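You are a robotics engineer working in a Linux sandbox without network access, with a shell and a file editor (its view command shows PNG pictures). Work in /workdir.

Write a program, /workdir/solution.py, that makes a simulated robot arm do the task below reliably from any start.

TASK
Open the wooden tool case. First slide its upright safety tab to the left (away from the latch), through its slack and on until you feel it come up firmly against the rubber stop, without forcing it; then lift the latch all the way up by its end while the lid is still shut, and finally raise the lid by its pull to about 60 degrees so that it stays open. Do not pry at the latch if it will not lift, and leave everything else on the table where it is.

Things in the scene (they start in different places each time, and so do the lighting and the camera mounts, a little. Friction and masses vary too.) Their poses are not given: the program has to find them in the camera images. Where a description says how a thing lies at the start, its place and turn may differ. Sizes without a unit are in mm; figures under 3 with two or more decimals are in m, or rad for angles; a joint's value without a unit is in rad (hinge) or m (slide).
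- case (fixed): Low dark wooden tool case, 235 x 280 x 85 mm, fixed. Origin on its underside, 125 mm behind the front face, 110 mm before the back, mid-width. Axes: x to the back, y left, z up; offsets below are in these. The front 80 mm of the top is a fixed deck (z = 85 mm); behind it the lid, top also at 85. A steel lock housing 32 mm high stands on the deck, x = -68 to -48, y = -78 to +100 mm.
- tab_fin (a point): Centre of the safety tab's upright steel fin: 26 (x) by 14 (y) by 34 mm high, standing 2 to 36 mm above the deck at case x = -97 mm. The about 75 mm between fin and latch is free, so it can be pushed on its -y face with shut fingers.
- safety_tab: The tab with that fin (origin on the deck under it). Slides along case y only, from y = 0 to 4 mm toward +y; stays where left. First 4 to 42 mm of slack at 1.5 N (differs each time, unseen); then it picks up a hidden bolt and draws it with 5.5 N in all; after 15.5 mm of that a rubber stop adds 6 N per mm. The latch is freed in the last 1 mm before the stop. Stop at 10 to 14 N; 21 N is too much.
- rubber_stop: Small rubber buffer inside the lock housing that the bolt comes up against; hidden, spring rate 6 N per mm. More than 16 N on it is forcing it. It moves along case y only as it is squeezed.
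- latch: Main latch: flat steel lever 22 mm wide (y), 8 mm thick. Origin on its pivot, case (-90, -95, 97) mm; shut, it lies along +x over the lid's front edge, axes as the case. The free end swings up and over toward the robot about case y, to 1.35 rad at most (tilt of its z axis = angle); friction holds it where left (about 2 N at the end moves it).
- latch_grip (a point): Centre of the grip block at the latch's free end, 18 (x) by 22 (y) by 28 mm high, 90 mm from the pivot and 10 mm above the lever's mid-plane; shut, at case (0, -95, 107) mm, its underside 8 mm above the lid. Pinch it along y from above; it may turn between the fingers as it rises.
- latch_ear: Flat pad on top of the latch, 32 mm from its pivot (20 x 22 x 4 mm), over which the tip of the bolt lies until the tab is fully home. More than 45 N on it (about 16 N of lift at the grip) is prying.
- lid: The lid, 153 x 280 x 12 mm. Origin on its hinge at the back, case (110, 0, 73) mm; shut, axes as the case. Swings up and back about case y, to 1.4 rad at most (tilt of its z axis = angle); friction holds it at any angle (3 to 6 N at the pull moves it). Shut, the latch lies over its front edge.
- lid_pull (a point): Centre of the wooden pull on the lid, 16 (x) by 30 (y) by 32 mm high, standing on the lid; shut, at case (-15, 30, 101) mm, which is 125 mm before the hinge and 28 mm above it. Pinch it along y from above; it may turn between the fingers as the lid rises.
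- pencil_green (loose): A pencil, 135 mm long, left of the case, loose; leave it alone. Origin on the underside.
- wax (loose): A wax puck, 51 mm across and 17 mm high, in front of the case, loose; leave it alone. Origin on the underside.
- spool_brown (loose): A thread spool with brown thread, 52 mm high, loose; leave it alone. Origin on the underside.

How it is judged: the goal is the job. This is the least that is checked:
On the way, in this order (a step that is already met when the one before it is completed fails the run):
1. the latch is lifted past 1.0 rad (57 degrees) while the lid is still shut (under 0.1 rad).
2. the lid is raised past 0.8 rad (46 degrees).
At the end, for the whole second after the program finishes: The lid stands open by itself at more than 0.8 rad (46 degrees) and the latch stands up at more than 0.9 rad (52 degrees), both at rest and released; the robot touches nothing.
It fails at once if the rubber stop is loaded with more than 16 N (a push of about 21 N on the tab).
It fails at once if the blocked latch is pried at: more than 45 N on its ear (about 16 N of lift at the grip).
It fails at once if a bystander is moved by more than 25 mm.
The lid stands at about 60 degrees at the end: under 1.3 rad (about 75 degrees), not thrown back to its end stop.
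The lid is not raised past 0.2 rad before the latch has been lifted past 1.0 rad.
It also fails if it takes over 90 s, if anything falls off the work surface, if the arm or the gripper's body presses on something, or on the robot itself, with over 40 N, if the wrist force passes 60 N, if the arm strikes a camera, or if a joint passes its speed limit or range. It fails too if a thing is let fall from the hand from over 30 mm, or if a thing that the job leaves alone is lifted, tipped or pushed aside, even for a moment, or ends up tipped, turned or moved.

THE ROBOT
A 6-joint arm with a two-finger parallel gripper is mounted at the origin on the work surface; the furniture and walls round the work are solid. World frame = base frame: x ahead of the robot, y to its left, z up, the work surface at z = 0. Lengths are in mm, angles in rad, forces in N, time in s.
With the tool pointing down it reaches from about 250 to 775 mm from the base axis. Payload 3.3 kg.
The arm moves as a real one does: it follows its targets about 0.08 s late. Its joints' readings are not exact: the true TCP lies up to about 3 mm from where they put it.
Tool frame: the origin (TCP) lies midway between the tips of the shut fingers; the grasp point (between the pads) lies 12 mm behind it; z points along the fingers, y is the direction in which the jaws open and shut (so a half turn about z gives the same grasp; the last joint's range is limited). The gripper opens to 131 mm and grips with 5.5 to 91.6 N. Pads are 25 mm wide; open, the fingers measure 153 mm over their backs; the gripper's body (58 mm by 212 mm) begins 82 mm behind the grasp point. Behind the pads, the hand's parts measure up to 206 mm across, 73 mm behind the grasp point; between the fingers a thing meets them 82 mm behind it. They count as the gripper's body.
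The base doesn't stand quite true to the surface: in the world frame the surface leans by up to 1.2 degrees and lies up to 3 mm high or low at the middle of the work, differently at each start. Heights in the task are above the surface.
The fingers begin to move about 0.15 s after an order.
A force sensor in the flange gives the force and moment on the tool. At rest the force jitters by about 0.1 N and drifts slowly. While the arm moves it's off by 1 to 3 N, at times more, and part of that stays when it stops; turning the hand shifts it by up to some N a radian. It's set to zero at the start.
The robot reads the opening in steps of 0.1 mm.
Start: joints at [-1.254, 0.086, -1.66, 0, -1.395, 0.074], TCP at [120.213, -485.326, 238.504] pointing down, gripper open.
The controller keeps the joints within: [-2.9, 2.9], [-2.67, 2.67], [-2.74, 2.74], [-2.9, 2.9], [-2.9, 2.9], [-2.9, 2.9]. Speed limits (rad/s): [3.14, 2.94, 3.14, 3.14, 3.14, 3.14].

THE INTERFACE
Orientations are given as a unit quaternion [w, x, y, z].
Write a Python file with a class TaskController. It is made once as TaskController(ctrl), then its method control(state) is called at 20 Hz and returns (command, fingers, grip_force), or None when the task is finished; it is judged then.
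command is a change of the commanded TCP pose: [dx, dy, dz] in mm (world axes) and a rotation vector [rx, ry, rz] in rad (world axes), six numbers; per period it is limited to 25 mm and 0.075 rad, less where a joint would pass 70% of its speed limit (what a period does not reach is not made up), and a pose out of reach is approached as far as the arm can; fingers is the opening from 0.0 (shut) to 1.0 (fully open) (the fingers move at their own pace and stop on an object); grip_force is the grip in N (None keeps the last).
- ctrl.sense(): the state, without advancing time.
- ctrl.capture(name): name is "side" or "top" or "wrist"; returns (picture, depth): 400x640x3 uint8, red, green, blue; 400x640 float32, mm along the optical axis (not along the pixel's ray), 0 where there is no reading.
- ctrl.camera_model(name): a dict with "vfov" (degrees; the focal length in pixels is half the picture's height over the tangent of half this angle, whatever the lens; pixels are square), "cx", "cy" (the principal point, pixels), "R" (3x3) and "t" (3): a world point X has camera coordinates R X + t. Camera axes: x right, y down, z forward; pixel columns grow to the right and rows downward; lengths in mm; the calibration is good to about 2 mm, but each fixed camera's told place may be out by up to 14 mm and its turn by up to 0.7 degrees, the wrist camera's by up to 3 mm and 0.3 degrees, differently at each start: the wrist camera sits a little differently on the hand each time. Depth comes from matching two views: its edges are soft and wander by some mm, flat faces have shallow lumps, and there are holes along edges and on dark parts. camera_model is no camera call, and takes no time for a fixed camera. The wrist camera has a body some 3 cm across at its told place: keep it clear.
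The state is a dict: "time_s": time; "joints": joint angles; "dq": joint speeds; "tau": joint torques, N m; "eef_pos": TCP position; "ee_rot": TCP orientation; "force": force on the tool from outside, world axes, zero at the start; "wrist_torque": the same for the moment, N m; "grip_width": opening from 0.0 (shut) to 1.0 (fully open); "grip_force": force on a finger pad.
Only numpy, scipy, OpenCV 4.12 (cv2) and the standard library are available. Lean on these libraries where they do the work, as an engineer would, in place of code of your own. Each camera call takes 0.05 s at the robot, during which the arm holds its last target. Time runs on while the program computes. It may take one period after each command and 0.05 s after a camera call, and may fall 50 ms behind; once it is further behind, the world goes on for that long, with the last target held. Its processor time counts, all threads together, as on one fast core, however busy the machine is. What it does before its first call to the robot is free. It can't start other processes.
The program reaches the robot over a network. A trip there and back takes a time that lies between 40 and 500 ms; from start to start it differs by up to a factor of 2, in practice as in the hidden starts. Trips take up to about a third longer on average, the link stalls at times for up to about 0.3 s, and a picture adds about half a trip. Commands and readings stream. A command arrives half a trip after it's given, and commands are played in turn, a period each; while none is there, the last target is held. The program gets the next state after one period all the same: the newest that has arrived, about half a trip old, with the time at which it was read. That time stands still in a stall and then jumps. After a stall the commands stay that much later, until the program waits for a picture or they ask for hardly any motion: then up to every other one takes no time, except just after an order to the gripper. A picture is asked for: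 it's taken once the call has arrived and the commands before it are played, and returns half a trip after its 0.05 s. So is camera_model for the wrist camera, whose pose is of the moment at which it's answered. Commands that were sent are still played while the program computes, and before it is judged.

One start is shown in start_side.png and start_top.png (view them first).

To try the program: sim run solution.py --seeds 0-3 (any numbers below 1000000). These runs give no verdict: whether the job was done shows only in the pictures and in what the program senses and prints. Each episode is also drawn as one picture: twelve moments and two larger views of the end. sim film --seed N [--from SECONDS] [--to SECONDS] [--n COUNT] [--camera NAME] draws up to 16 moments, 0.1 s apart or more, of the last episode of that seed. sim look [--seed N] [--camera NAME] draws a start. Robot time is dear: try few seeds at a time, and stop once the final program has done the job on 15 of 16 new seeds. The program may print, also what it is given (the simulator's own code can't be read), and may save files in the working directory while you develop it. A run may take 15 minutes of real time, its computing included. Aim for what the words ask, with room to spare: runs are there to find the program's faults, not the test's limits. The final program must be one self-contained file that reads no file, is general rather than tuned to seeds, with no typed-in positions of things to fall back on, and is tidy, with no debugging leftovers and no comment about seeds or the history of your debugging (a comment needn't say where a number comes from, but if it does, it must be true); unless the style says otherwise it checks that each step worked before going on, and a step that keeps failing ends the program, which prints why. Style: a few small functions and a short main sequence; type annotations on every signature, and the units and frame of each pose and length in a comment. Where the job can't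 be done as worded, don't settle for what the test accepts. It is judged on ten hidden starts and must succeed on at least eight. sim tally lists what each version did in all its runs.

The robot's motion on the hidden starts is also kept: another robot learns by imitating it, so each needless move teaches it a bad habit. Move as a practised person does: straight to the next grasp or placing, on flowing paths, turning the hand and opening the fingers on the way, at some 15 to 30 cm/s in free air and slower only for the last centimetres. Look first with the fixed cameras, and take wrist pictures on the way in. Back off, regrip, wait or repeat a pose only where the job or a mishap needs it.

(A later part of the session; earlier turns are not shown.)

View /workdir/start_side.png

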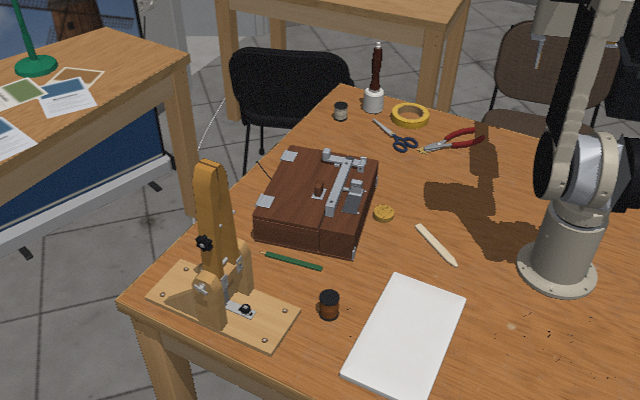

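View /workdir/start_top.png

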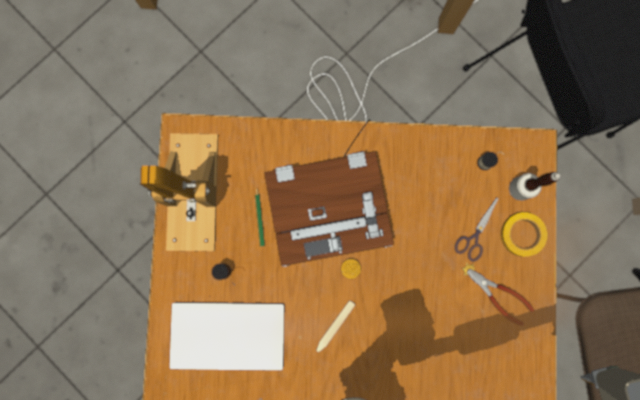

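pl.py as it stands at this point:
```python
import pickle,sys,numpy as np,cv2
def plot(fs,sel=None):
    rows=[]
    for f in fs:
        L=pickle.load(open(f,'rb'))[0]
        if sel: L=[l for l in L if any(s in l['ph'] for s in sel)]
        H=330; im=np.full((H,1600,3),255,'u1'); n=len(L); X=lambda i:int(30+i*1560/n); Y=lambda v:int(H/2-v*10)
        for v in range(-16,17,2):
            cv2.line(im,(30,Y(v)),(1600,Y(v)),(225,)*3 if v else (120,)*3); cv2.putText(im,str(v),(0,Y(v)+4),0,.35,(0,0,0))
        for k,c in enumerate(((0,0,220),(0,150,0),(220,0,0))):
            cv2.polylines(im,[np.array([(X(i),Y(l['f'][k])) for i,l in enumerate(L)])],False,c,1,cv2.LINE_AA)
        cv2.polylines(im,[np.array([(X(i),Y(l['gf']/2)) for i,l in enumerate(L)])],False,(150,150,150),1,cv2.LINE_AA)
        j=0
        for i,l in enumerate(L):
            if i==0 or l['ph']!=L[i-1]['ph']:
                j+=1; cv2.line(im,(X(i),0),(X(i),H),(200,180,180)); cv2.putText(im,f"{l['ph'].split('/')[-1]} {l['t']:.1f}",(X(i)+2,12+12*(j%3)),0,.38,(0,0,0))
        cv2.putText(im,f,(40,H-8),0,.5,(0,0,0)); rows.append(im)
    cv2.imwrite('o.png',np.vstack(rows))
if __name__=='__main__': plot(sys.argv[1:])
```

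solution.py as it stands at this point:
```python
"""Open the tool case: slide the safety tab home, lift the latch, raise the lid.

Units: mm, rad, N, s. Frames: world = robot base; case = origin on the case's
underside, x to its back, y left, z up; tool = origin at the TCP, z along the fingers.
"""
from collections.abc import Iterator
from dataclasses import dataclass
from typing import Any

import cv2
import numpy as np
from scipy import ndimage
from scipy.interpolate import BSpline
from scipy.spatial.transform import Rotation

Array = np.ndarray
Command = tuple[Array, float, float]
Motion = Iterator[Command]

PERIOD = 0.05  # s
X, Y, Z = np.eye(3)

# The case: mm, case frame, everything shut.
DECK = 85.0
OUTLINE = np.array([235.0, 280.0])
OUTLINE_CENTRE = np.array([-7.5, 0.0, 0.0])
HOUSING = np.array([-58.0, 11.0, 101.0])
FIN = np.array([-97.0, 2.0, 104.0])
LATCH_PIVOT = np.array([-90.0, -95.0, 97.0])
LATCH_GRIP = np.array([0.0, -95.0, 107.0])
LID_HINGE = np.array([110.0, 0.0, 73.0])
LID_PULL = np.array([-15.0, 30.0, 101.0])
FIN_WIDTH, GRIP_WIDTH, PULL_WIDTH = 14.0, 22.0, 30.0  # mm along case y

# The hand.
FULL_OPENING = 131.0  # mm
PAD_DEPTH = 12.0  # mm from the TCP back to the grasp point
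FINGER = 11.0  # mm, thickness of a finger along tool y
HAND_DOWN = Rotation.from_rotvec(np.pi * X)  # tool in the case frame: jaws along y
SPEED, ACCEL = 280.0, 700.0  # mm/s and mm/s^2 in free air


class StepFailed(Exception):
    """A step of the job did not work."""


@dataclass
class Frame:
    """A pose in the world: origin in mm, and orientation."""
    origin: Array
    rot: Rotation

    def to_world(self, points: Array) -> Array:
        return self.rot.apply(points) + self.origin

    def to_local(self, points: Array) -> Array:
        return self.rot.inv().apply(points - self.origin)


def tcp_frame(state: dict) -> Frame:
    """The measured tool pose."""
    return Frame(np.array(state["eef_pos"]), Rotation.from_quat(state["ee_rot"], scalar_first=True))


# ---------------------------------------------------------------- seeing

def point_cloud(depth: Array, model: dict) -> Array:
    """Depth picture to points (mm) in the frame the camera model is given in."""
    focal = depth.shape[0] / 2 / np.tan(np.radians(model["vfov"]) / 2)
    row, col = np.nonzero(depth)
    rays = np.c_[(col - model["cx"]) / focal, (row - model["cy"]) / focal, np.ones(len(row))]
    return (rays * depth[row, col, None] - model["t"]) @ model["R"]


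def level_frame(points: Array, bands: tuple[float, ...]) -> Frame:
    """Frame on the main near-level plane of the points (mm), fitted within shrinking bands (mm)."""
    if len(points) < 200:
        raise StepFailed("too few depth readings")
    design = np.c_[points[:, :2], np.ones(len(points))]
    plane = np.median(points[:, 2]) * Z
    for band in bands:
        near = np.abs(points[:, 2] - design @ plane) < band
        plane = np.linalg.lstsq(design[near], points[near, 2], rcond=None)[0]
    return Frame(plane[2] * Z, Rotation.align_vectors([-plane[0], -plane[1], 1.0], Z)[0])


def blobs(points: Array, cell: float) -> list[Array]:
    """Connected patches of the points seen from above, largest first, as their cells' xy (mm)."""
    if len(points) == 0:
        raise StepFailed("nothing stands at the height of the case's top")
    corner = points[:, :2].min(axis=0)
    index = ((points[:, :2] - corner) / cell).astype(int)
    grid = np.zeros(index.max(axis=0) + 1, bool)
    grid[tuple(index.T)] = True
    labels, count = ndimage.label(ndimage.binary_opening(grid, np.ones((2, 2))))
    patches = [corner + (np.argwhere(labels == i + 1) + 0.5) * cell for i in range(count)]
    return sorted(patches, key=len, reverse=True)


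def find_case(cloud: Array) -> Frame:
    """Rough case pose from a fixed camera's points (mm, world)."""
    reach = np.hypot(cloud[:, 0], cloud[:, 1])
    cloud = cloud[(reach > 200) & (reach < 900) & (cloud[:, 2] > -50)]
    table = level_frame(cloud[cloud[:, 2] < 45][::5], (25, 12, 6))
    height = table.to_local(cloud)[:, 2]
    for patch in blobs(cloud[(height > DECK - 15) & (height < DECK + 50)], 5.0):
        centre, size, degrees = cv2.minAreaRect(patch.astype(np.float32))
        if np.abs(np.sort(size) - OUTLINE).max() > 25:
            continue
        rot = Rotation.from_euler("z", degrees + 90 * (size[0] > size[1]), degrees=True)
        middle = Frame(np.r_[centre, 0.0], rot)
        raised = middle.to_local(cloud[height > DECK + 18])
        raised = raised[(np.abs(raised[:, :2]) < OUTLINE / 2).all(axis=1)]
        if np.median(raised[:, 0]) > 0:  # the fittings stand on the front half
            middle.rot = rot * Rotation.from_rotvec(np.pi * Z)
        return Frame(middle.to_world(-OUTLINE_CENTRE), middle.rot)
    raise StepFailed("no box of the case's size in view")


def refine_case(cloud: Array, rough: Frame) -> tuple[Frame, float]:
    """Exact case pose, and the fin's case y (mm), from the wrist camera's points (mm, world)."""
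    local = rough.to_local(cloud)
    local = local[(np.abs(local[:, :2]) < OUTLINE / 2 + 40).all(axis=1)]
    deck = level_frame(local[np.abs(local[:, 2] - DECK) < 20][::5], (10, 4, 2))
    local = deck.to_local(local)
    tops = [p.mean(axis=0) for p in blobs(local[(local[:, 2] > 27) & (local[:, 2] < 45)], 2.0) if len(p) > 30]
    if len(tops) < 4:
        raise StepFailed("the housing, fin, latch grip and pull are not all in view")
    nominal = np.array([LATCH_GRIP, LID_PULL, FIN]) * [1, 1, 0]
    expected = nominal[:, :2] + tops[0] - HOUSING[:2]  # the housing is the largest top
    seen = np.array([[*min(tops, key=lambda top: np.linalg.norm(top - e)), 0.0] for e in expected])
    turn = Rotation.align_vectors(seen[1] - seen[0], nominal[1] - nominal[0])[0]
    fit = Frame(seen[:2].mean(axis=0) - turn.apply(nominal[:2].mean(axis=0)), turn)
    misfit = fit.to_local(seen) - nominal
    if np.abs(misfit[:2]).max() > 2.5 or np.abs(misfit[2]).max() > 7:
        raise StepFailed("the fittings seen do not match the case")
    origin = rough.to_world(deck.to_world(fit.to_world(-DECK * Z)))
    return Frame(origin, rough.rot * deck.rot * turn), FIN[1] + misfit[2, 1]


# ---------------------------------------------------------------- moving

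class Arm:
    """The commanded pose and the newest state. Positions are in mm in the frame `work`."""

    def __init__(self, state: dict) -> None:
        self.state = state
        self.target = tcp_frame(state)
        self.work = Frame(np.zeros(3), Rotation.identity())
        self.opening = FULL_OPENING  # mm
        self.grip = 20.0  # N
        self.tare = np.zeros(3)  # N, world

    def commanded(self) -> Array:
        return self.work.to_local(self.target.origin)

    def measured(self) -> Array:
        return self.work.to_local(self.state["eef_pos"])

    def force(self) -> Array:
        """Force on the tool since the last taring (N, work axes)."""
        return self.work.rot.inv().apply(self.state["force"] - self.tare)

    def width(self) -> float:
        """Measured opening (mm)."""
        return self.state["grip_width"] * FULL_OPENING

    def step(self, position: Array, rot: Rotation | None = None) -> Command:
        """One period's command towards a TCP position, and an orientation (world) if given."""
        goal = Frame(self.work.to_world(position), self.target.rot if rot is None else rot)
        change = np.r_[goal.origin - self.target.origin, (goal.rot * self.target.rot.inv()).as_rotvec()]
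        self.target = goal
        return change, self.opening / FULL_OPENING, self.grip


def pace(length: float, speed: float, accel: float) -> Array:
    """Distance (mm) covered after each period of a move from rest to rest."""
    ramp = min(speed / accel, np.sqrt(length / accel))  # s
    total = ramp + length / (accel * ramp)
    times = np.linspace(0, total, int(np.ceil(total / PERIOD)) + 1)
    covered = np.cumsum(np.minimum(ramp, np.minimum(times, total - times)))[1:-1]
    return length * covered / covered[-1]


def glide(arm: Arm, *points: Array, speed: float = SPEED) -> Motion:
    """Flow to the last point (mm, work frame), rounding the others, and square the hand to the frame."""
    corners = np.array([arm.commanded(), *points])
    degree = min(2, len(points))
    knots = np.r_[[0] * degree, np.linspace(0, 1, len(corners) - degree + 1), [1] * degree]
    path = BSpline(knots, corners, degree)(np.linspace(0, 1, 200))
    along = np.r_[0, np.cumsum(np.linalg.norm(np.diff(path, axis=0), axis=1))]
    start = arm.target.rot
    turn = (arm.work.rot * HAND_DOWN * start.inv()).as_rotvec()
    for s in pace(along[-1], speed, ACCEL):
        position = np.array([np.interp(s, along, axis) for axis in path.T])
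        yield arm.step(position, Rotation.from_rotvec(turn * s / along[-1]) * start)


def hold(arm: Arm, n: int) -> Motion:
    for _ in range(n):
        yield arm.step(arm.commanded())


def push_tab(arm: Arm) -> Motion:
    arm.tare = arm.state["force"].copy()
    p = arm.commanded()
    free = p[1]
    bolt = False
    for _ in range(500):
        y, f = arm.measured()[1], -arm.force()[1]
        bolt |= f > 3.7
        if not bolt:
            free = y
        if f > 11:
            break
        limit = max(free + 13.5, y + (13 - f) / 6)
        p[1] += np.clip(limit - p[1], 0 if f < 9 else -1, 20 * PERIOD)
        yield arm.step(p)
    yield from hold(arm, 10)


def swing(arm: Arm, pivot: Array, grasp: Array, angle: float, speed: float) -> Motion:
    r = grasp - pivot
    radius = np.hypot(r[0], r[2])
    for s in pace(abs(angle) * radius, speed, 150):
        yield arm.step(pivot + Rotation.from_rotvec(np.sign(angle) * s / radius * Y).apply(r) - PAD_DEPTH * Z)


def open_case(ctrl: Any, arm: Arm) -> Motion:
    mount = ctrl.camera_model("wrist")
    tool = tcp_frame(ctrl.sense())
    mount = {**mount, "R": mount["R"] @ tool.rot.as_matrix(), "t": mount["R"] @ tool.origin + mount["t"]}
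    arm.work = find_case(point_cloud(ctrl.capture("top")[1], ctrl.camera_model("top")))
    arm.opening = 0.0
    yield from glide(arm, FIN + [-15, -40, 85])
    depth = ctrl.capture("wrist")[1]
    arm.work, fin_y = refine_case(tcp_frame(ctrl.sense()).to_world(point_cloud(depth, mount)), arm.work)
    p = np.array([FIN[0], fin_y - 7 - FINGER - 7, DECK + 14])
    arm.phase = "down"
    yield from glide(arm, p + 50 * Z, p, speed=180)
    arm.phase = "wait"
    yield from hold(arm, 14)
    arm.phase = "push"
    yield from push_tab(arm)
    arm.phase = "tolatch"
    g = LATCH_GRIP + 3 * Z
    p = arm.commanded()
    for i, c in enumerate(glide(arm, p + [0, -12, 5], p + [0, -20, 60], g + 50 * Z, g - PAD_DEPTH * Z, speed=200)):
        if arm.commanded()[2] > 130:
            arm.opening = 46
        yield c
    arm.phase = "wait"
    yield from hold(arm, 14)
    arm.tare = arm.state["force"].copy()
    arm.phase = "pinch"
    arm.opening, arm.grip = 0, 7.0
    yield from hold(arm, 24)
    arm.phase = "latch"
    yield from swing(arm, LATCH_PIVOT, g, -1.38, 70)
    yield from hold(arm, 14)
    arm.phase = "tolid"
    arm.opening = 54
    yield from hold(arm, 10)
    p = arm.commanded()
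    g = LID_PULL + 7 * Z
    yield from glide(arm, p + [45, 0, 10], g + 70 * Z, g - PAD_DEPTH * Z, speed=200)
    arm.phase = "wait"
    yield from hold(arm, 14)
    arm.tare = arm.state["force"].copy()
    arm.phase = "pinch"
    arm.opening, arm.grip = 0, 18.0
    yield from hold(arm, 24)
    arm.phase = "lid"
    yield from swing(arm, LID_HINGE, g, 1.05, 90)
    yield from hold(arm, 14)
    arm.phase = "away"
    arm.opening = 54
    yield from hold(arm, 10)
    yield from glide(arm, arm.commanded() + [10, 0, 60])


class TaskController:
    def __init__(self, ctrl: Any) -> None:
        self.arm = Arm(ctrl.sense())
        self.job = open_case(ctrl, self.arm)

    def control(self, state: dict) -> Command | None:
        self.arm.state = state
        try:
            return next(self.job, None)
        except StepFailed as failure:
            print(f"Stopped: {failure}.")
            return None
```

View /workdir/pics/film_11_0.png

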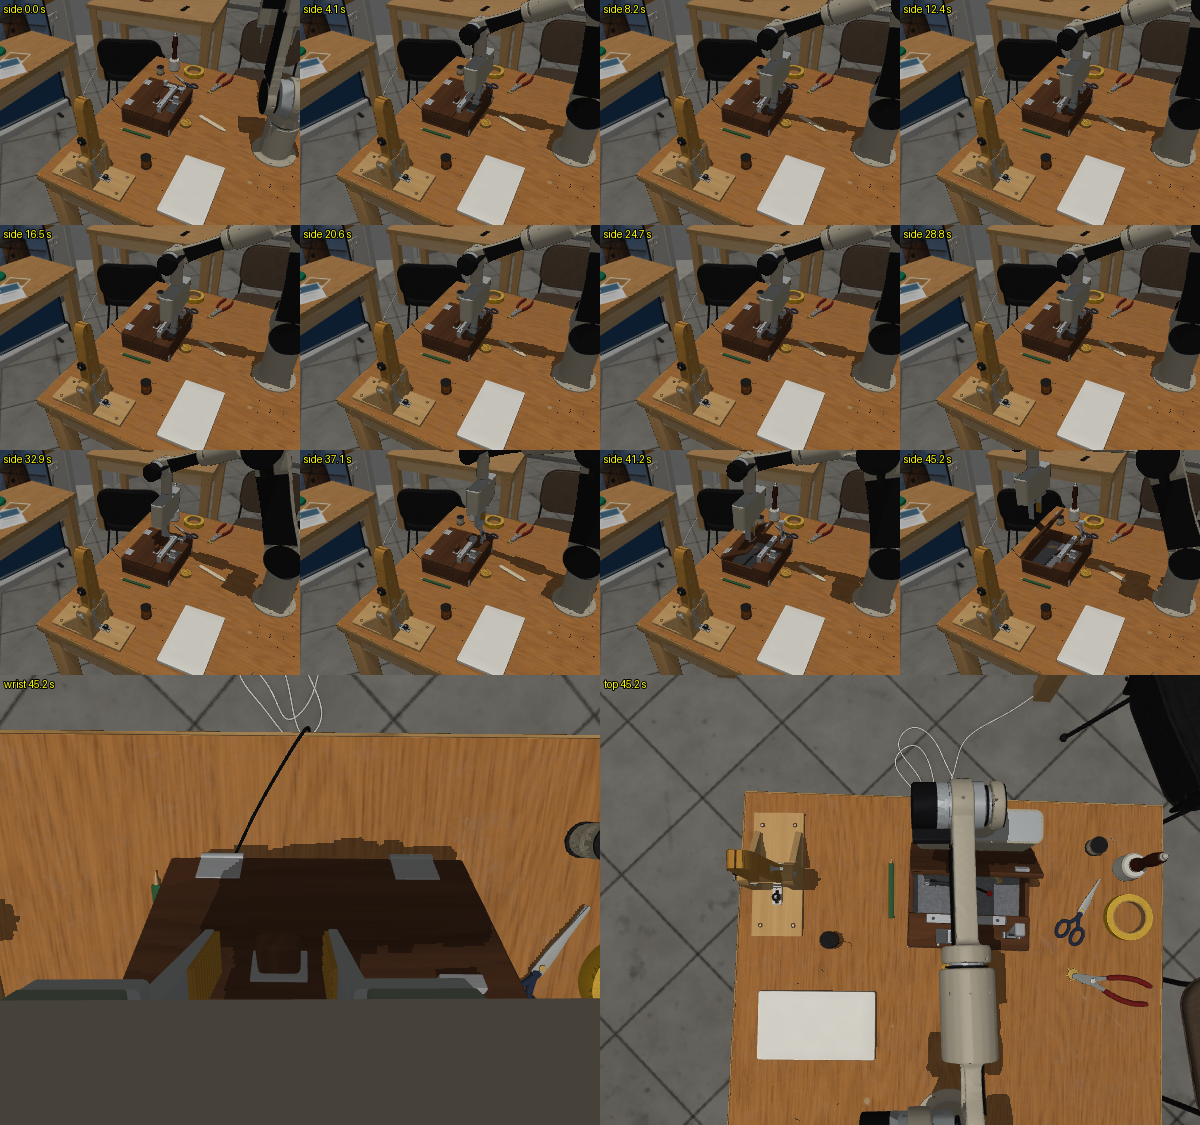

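```bash
cd /workdir; cat > solution.py <<'E'
"""Open the tool case: slide the safety tab home, lift the latch, raise the lid.

Units: mm, rad, N, s. Frames: world = robot base; case = origin on the case's
underside, x to its back, y left, z up; tool = origin at the TCP, z along the fingers.
The steps are generators that yield one command per control period.
"""
from collections.abc import Generator
from dataclasses import dataclass
from typing import Any

import cv2
import numpy as np
from scipy import ndimage
from scipy.interpolate import BSpline
from scipy.spatial.transform import Rotation

Array = np.ndarray
Command = tuple[Array, float, float]
Motion = Generator[Command, None, Any]

PERIOD = 0.05  # s
TRIES = 2
X, Y, Z = np.eye(3)

# The case, all shut: mm, case frame.
DECK = 85.0
OUTLINE = np.array([235.0, 280.0])
OUTLINE_CENTRE = np.array([-7.5, 0.0, 0.0])
HOUSING = np.array([-58.0, 11.0, 101.0])
FIN = np.array([-97.0, 2.0, 104.0])
LATCH_PIVOT = np.array([-90.0, -95.0, 97.0])
LATCH_GRIP = np.array([0.0, -95.0, 107.0])
LID_HINGE = np.array([110.0, 0.0, 73.0])
LID_PULL = np.array([-15.0, 30.0, 101.0])
FIN_WIDTH, GRIP_WIDTH, PULL_WIDTH = 14.0, 22.0, 30.0  # along y
LID_THICKNESS = 12.0
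BOLT_DRAW = 15.5  # tab travel from picking up the bolt to the rubber stop
FIN_HOME_MAX = 61.5  # y of the fin at the stop, with the longest slack
LATCH_UP, LID_OPEN = 1.35, np.radians(60)  # rad

# The hand.
FULL_OPENING = 131.0  # mm
PAD_DEPTH = 12.0  # mm from the TCP back to the grasp point, along tool z
FINGER = 11.0  # mm, thickness of a finger along tool y
HAND_DOWN = Rotation.from_rotvec(np.pi * X)  # tool in the case frame: jaws along y
LIGHT_GRIP, LID_GRIP = 5.5, 16.0  # N; the light grip slips before it can pry the latch


class StepFailed(Exception):
    """A step of the job did not work."""


@dataclass
class Frame:
    """A pose in a parent frame (the world unless said otherwise); origin in mm."""
    origin: Array
    rot: Rotation

    def to_parent(self, points: Array) -> Array:
        return points @ self.rot.as_matrix().T + self.origin

    def to_local(self, points: Array) -> Array:
        return (points - self.origin) @ self.rot.as_matrix()


def tool_frame(state: dict) -> Frame:
    """The measured tool pose (mm, world)."""
    return Frame(np.array(state["eef_pos"]), Rotation.from_quat(state["ee_rot"], scalar_first=True))


# ---------------------------------------------------------------- seeing

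def point_cloud(depth: Array, model: dict) -> Array:
    """Depth picture to points (mm) in the frame that the camera model is given in."""
    focal = depth.shape[0] / 2 / np.tan(np.radians(model["vfov"]) / 2)
    row, col = np.nonzero(depth)
    rays = np.c_[(col - model["cx"]) / focal, (row - model["cy"]) / focal, np.ones(len(row))]
    return (rays * depth[row, col, None] - model["t"]) @ model["R"]


def level_frame(points: Array, bands: tuple[float, ...]) -> Frame:
    """Frame on the points' main near-level plane, fitted within shrinking bands (mm, their frame)."""
    if len(points) < 200:
        raise StepFailed("too few depth readings")
    design = np.c_[points[:, :2], np.ones(len(points))]
    plane = np.median(points[:, 2]) * Z
    for band in bands:
        near = np.abs(points[:, 2] - design @ plane) < band
        plane = np.linalg.lstsq(design[near], points[near, 2], rcond=None)[0]
    return Frame(plane[2] * Z, Rotation.align_vectors([-plane[0], -plane[1], 1.0], Z)[0])


def patches(points: Array, cell: float) -> list[Array]:
    """Connected patches seen from above, largest first, as their cells' xy (mm, the points' frame)."""
    if len(points) == 0:
        return []
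    corner = points[:, :2].min(axis=0)
    index = ((points[:, :2] - corner) / cell).astype(int)
    grid = np.zeros(index.max(axis=0) + 1, bool)
    grid[tuple(index.T)] = True
    labels, count = ndimage.label(ndimage.binary_opening(grid, np.ones((2, 2))))
    found = [corner + (np.argwhere(labels == i + 1) + 0.5) * cell for i in range(count)]
    return sorted(found, key=len, reverse=True)


def find_case(ctrl: Any) -> Frame:
    """Rough case pose (mm, world) from the first fixed camera that shows a box of its size."""
    for camera in ("top", "side"):
        cloud = point_cloud(ctrl.capture(camera)[1], ctrl.camera_model(camera))
        reach = np.hypot(cloud[:, 0], cloud[:, 1])
        cloud = cloud[(reach > 200) & (reach < 900) & (cloud[:, 2] > -50)]
        height = level_frame(cloud[cloud[:, 2] < 45][::5], (25, 12, 6)).to_local(cloud)[:, 2]
        for patch in patches(cloud[(height > DECK - 15) & (height < DECK + 50)], 5.0):
            centre, size, degrees = cv2.minAreaRect(patch.astype(np.float32))
            if np.abs(np.sort(size) - OUTLINE).max() > 25:
                continue
            box = Frame(np.r_[centre, 0.0], Rotation.from_euler("z", degrees + 90 * (size[0] > size[1]), True))
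            raised = box.to_local(cloud[height > DECK + 18])
            raised = raised[(np.abs(raised[:, :2]) < OUTLINE / 2).all(axis=1)]
            if np.median(raised[:, 0]) > 0:  # the fittings stand on the front half
                box.rot = box.rot * Rotation.from_rotvec(np.pi * Z)
            return Frame(box.to_parent(-OUTLINE_CENTRE), box.rot)
    raise StepFailed("neither fixed camera shows the case")


def refine_case(cloud: Array, rough: Frame) -> tuple[Frame, float] | None:
    """Case pose (mm, world) and the fin's case y (mm) from wrist points (mm, rough case frame)."""
    cloud = cloud[(np.abs(cloud[:, :2]) < OUTLINE / 2 + 40).all(axis=1)]
    deck = level_frame(cloud[np.abs(cloud[:, 2] - DECK) < 20][::5], (10, 4, 2))
    cloud = deck.to_local(cloud)
    tops = [p.mean(axis=0) for p in patches(cloud[(cloud[:, 2] > 27) & (cloud[:, 2] < 45)], 2.0) if len(p) > 30]
    if len(tops) < 4:
        return None
    nominal = np.array([LATCH_GRIP, LID_PULL, FIN]) * [1, 1, 0]
    expected = nominal[:, :2] + tops[0] - HOUSING[:2]  # the housing has the largest top
    seen = np.array([[*min(tops, key=lambda top: np.linalg.norm(top - e)), 0.0] for e in expected])
    turn = Rotation.align_vectors(seen[1] - seen[0], nominal[1] - nominal[0])[0]
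    fit = Frame(seen[:2].mean(axis=0) - turn.apply(nominal[:2].mean(axis=0)), turn)  # in the deck frame
    misfit = fit.to_local(seen) - nominal
    if np.abs(misfit[:2]).max() > 2.0 or np.abs(misfit[2]).max() > 6.0:
        return None
    origin = rough.to_parent(deck.to_parent(fit.to_parent(-DECK * Z)))
    return Frame(origin, rough.rot * deck.rot * turn), FIN[1] + misfit[2, 1]


def lid_angle(cloud: Array) -> float:
    """The lid's angle (rad) from points on its outer face (mm, case frame)."""
    x, y, z = (cloud - LID_HINGE).T
    radius = np.hypot(x, z)
    face = (radius > 40) & (radius < 110) & (np.abs(y) < 120) & (z > 5)
    if face.sum() < 200:
        raise StepFailed("the lid is not in view")
    return float(np.median(np.arctan2(z[face], -x[face]) - np.arcsin(LID_THICKNESS / radius[face])))


# ---------------------------------------------------------------- moving

class Arm:
    """The newest state and the commanded pose; takes and gives TCP positions in mm, case frame."""

    def __init__(self, ctrl: Any) -> None:
        self.ctrl = ctrl
        self.case = find_case(ctrl)
        camera = ctrl.camera_model("wrist")
        self.state = ctrl.sense()
        self.fresh = True  # False while the link stalls
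        self.target = tool_frame(self.state)
        self.camera = {**camera,  # the wrist camera in the tool frame
                       "R": camera["R"] @ self.target.rot.as_matrix(),
                       "t": camera["R"] @ self.target.origin + camera["t"]}
        self.opening = 0.0  # mm, as ordered
        self.grip = LID_GRIP  # N, as ordered
        self.tare = np.zeros(3)  # N, world

    def update(self, state: dict) -> None:
        self.fresh = state["time_s"] > self.state["time_s"]
        self.state = state

    def commanded(self) -> Array:
        return self.case.to_local(self.target.origin)

    def measured(self) -> Array:
        return self.case.to_local(self.state["eef_pos"])

    def force(self) -> Array:
        """Force on the tool (N, case axes)."""
        return self.case.rot.inv().apply(self.state["force"] - self.tare)

    def holds(self, width: float) -> bool:
        """Whether the pads press on something of this width (mm)."""
        return abs(self.state["grip_width"] * FULL_OPENING - width) < 3 and self.state["grip_force"] > 2

    def look(self) -> Array:
        """Wrist camera points (mm, case frame), taken at rest, where the force is also zeroed."""
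        depth = self.ctrl.capture("wrist")[1]
        state = self.ctrl.sense()
        self.tare = np.array(state["force"])
        return self.case.to_local(tool_frame(state).to_parent(point_cloud(depth, self.camera)))

    def step(self, position: Array, rot: Rotation | None = None) -> Command:
        """One period's command to a position, and to an orientation (world) if one is given."""
        goal = Frame(self.case.to_parent(position), self.target.rot if rot is None else rot)
        change = np.r_[goal.origin - self.target.origin, (goal.rot * self.target.rot.inv()).as_rotvec()]
        self.target = goal
        return change, self.opening / FULL_OPENING, self.grip


@dataclass
class Lever:
    """A part that swings about case y, pinched by a knob that turns between the upright fingers."""
    pivot: Array  # mm, case frame
    grasp: Array  # mm, case frame: where the pads hold the knob when the part is shut
    width: float  # mm, of the knob along case y
    sense: int  # sign of its opening turn about case y
    stretch: float = 0.0  # mm added to the radius, by feel

    def spoke(self, angle: float) -> Array:
        """From the pivot's axis to the grasp (mm, case axes) at an opening angle (rad)."""
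        return Rotation.from_rotvec(self.sense * angle * Y).apply((self.grasp - self.pivot) * [1, 0, 1])

    def radius(self) -> float:
        """Of the grasp's arc (mm)."""
        return float(np.linalg.norm(self.spoke(0.0)))

    def tcp(self, angle: float) -> Array:
        """TCP position (mm, case frame) that holds the knob at an opening angle (rad)."""
        centre = np.array([self.pivot[0], self.grasp[1], self.pivot[2]])
        return centre + self.spoke(angle) * (1 + self.stretch / self.radius()) - PAD_DEPTH * Z

    def feel(self, arm: Arm) -> tuple[float, float]:
        """The opening angle (rad) the hand has reached, and the force (N) that resists opening."""
        shut, now = self.spoke(0.0), (arm.measured() + PAD_DEPTH * Z - self.pivot) * [1, 0, 1]
        angle = self.sense * np.arctan2(np.cross(shut, now)[1], shut @ now)
        return angle, -arm.force() @ np.cross(self.sense * Y, now) / np.linalg.norm(now)

    def follow(self, arm: Arm, angle: float) -> Command:
        """One period's command to an opening angle (rad), yielding to radial and sideways force."""
        give = 0.2 * PERIOD * arm.fresh * arm.force()  # mm, case axes
        self.stretch += give @ self.spoke(self.feel(arm)[0]) / self.radius()
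        arm.case.origin = arm.case.to_parent(give[1] * Y)
        return arm.step(self.tcp(angle))


def pace(length: float, speed: float, accel: float) -> Array:
    """Distance (mm) covered after each period of a smooth move from rest to rest (mm/s, mm/s^2)."""
    ramp = min(speed / accel, np.sqrt(length / accel))  # s
    total = ramp + length / (accel * ramp)
    times = np.linspace(0, total, int(np.ceil(total / PERIOD)) + 2)[1:-1]
    covered = np.cumsum(np.convolve(np.minimum(ramp, np.minimum(times, total - times)), np.ones(3)))
    return length * covered / covered[-1]


def glide(arm: Arm, *points: Array, speed: float = 220.0, opening: float | None = None) -> Motion:
    """Flow to the last point (mm, case frame), rounding the others and squaring the hand to the case.

    The fingers go to `opening` (mm) once they are above the fittings.
    """
    corners = np.array([arm.commanded(), *points])
    degree = min(2, len(points))
    knots = np.r_[[0] * degree, np.linspace(0, 1, len(corners) - degree + 1), [1] * degree]
    path = BSpline(knots, corners, degree)(np.linspace(0, 1, 200))
    along = np.r_[0, np.cumsum(np.linalg.norm(np.diff(path, axis=0), axis=1))]
    start = arm.target.rot
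    turn = (arm.case.rot * HAND_DOWN * start.inv()).as_rotvec()
    for covered in pace(along[-1], speed, 700.0):
        if np.linalg.norm(arm.force()) > 30:
            raise StepFailed("the hand ran into something")
        position = np.array([np.interp(covered, along, axis) for axis in path.T])
        if opening is not None and position[2] > DECK + 38:
            arm.opening = opening
        yield arm.step(position, Rotation.from_rotvec(turn * covered / along[-1]) * start)


def pause(arm: Arm, seconds: float) -> Motion:
    for _ in range(round(seconds / PERIOD)):
        yield arm.step(arm.commanded())


def pinch(arm: Arm, lever: Lever) -> Motion:
    """Shut the fingers lightly; returns whether they hold the lever's knob."""
    arm.opening, arm.grip = 0.0, LIGHT_GRIP
    for _ in range(round(2.0 / PERIOD)):
        if arm.holds(lever.width):
            return True
        if arm.state["grip_width"] * FULL_OPENING > lever.width + 6:  # not touching yet
            arm.tare += 0.5 * (arm.state["force"] - arm.tare)
        yield arm.step(arm.commanded())
    return False


def release(arm: Arm) -> Motion:
    """Open the fingers wide of either knob, and give them the time to leave it."""
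    arm.opening = PULL_WIDTH + 26
    yield from pause(arm, 0.25)


# ---------------------------------------------------------------- the job

def approach_case(arm: Arm) -> Motion:
    """Head for the tab and fix the case's pose from the wrist on the way; returns the fin's case y (mm)."""
    for attempt in range(TRIES):
        yield from glide(arm, FIN + [-15, -55, 95 + 50 * attempt], speed=280.0)
        yield from pause(arm, 0.15)
        found = refine_case(arm.look(), arm.case)
        if found:
            arm.case, fin_y = found
            return fin_y
    raise StepFailed("the wrist camera does not show the housing, fin, latch and pull as described")


def push_tab(arm: Arm, fin_y: float, draw: float) -> Motion:
    """Push the fin from case y = fin_y (mm) until firmly on the stop; returns its new y.

    Readings come too late to stop on, so the hand only runs as far as is known to be clear of
    the stop: `draw` mm past any place where the push was light. From there it creeps by feel.
    """
    reach = FIN_WIDTH / 2 + FINGER  # mm along case y from the TCP to the centre of the touched fin
    position = np.array([FIN[0], fin_y - reach - 5, DECK + 14])
    above = position + [0, -12, 70]
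    detour = [arm.commanded() * [1, 1, 0] + above * Z, above] if arm.commanded()[2] < above[2] else []
    yield from glide(arm, *detour, position + [0, -12, 25], position, opening=0.0)
    clear, speed = position[1], 0.0  # mm, case y of the TCP; mm/s
    for _ in range(round(15.0 / PERIOD)):
        y = arm.measured()[1]
        # One finger bears the push and the pad reading is half of it; the wrist, less its error, backs it up.
        push = max(2 * arm.state["grip_force"], -arm.force()[1] - 2.0)
        if push > 10.5:
            return y + reach
        if y + reach > FIN_HOME_MAX + 12:
            break
        if push < 6.5:
            clear = max(clear, y + (draw if push < 3.5 else 0.0))
        room = max(clear + 2.0 - position[1], 0.0)  # mm; the arm gives by over half of the 2 mm
        speed = min(35.0, speed + 250.0 * PERIOD, np.sqrt(2 * 150.0 * room), room / PERIOD)
        position[1] += PERIOD * max(speed, 0.4 * (12.5 - push) * arm.fresh)
        yield arm.step(position)
    raise StepFailed("the tab never came up against its stop")


def lift_latch(arm: Arm) -> Motion:
    """Swing the latch up until its end stop is felt; returns False if it will not start to lift."""
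    latch = Lever(LATCH_PIVOT, LATCH_GRIP + 3 * Z, GRIP_WIDTH, -1)
    here, there = arm.commanded(), latch.tcp(0.0)
    yield from glide(arm, here + [0, -10, 50], there + 58 * Z, there, opening=GRIP_WIDTH + 24)
    if not (yield from pinch(arm, latch)):
        yield from release(arm)
        return False
    angle, speed = 0.0, 0.0  # rad, as commanded; mm/s
    while angle < LATCH_UP + 0.25 and arm.holds(latch.width):
        reached, resistance = latch.feel(arm)
        if resistance > 7.0 and (reached < 0.25 or reached > LATCH_UP - 0.1):
            yield from release(arm)
            return reached > 0.25
        # Slow until the latch is felt to come, and again for the last of the way to its stop.
        room = max(LATCH_UP - 0.05 - angle, 0.0) * latch.radius() if reached > 0.06 else 0.0  # mm
        speed = min(130.0, speed + 350.0 * PERIOD, np.sqrt(18.0 ** 2 + 2 * 300.0 * room))
        angle += speed * PERIOD / latch.radius()
        yield latch.follow(arm, angle)
    yield from release(arm)
    raise StepFailed("the latch slipped before its end stop was felt")


def raise_lid(arm: Arm, angle: float) -> Motion:
    """Take the lid by its pull from `angle` (rad) to open and withdraw; returns the angle then seen."""
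    lid = Lever(LID_HINGE, LID_PULL + 7 * Z, PULL_WIDTH, 1)  # held high: the fingertips clear the tilted lid
    here, there = arm.commanded(), lid.tcp(angle)
    clear_of_latch = [max(here[0], LATCH_GRIP[0] - 20), here[1], here[2] + 8]
    yield from glide(arm, clear_of_latch, there + 65 * Z, there)
    if (yield from pinch(arm, lid)):
        arm.grip = LID_GRIP
        for covered in pace(abs(LID_OPEN - angle) * lid.radius(), 130.0, 220.0):
            if not arm.holds(lid.width) or lid.feel(arm)[1] > 25.0:
                break
            yield lid.follow(arm, angle + np.sign(LID_OPEN - angle) * covered / lid.radius())
    yield from release(arm)
    yield from glide(arm, arm.commanded() + [10, 0, 55])
    return lid_angle(arm.look())


def open_case(arm: Arm) -> Motion:
    fin_y = yield from approach_case(arm)
    for attempt in range(TRIES):
        fin_y = yield from push_tab(arm, fin_y, BOLT_DRAW if attempt == 0 else 0.0)
        if (yield from lift_latch(arm)):
            break
    else:
        raise StepFailed("the latch will not lift")
    angle = 0.0  # rad, of the lid
    for _ in range(TRIES):
        angle = yield from raise_lid(arm, angle)
        if abs(angle - LID_OPEN) < 0.15:
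            print(f"Done: the latch is up and the lid stands at {np.degrees(angle):.0f} degrees.")
            return
    raise StepFailed(f"the lid stands at {np.degrees(angle):.0f} degrees")


class TaskController:
    def __init__(self, ctrl: Any) -> None:
        self.ctrl = ctrl
        self.arm: Arm | None = None
        self.job: Motion | None = None

    def control(self, state: dict) -> Command | None:
        try:
            if self.arm is None:
                self.arm = Arm(self.ctrl)
                self.job = open_case(self.arm)
            else:
                self.arm.update(state)
            return next(self.job, None)
        except StepFailed as failure:
            print(f"Stopped: {failure}.")
            return None
E
cat > tail.py <<'E'

import pickle, os
_TC = TaskController
class TaskController(_TC):
    def __init__(s, ctrl):
        s.log=[]; s.pics=[]; s.c=ctrl
        class W:
            def sense(_): return ctrl.sense()
            def camera_model(_,n): return ctrl.camera_model(n)
            def capture(_,n):
                r=ctrl.capture(n); s.pics.append((n,r,ctrl.sense())); return r
        super().__init__(W())
    def control(s, st):
        c=super().control(st); a=s.arm
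        g=s.job; names=[]; feel=None
        while g is not None and hasattr(g,'gi_code'):
            names.append(g.gi_code.co_name)
            if g.gi_frame:
                for k in ('latch','lid'):
                    if k in g.gi_frame.f_locals: lv=g.gi_frame.f_locals[k]; feel=(*lv.feel(a),lv.stretch)
            g=g.gi_yieldfrom
        s.log.append(dict(t=st['time_s'],ph='/'.join(names[1:]),cmd=a.commanded(),pos=a.measured(),f=a.force(),w=st['grip_width']*131,gf=st['grip_force'],feel=feel,o=a.case.origin.copy()))
        if c is None:
            L=s.log; n=f'/workdir/data/r_{int(a.case.origin[0])}_{int(a.case.origin[1])}.pk'
            P=[l for l in L if l['w']<2 and l['gf']>0]; T=[l['feel'] for l in L if l['ph'] in('lift_latch','lift_latch/release')]
            print(n,'yaw %.0f'%a.case.rot.as_rotvec(degrees=True)[2], 'push pad %.1f wrist %.1f travel %.0f'%(2*max(l['gf'] for l in P),max(-l['f'][1] for l in P),P[-1]['pos'][1]-P[0]['pos'][1]) if P else '',
              'latch: start R %.1f mid R %.1f end R %.1f ang %.2f'%(max([t[1] for t in T if t[0]<.25]),max([t[1] for t in T if .25<t[0]<1.25]+[0]),max([t[1] for t in T if t[0]>1.25]+[0]),max(t[0] for t in T)) if T else '')
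            s.pics.append(('side',s.c.capture('side'),st,s.c.camera_model('side')))
            pickle.dump((s.log,s.pics,a.case.origin,a.case.rot.as_quat()),open(n,'wb'))
        return c
E
sed -i "s/        j=0/        cv2.polylines(im,[np.array([(X(i),Y(l['feel'][1] if l.get('feel') else 0)) for i,l in enumerate(L)])],False,(200,0,200),1,cv2.LINE_AA)\n        j=0/" pl.py
rm data/r_*; cat solution.py tail.py > dev.py; sim run dev.py --seeds 0-3; python3 pl.py data/r_*
```

View /workdir/o.png

```text
seed 0: ran (17.04 s)
  peaks (forces smoothed over 0.04 s; joint_speed as a share of its limit): {'wrist_N': 15.87, 'joint_speed': 0.22}
  printed:
    Done: the latch is up and the lid stands at 55 degrees.
    /workdir/data/r_542_-40.pk yaw -2 push pad 11.6 wrist 11.8 travel 33 latch: start R 5.2 mid R 5.2 end R 3.1 ang 1.38
seed 1: ran (17.87 s)
  peaks (forces smoothed over 0.04 s; joint_speed as a share of its limit): {'wrist_N': 22.04, 'joint_speed': 0.24}
  printed:
    Done: the latch is up and the lid stands at 57 degrees.
    /workdir/data/r_574_77.pk yaw -6 push pad 11.1 wrist 11.5 travel 25 latch: start R 5.0 mid R 5.0 end R 3.9 ang 1.36
seed 2: ran (18.18 s)
  peaks (forces smoothed over 0.04 s; joint_speed as a share of its limit): {'wrist_N': 16.22, 'joint_speed': 0.24}
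  printed:
    Done: the latch is up and the lid stands at 58 degrees.
    /workdir/data/r_557_30.pk yaw -17 push pad 10.8 wrist 10.6 travel 51 latch: start R 4.2 mid R 4.6 end R 2.9 ang 1.37
seed 3: ran (17.41 s)
  peaks (forces smoothed over 0.04 s; joint_speed as a share of its limit): {'wrist_N': 13.33, 'joint_speed': 0.21}
  printed:
    Done: the latch is up and the lid stands at 57 degrees.
    /workdir/data/r_551_-4.pk yaw 16 push pad 10.8 wrist 10.9 travel 35 latch: start R 5.1 mid R 5.3 end R 2.9 ang 1.41
seed 0 drawn, picture: /workdir/pics/film_15_0.png
seed 1 drawn, picture: /workdir/pics/film_15_1.png
seed 2 drawn, picture: /workdir/pics/film_15_2.png
seed 3 drawn, picture: /workdir/pics/film_15_3.png
4 run
```

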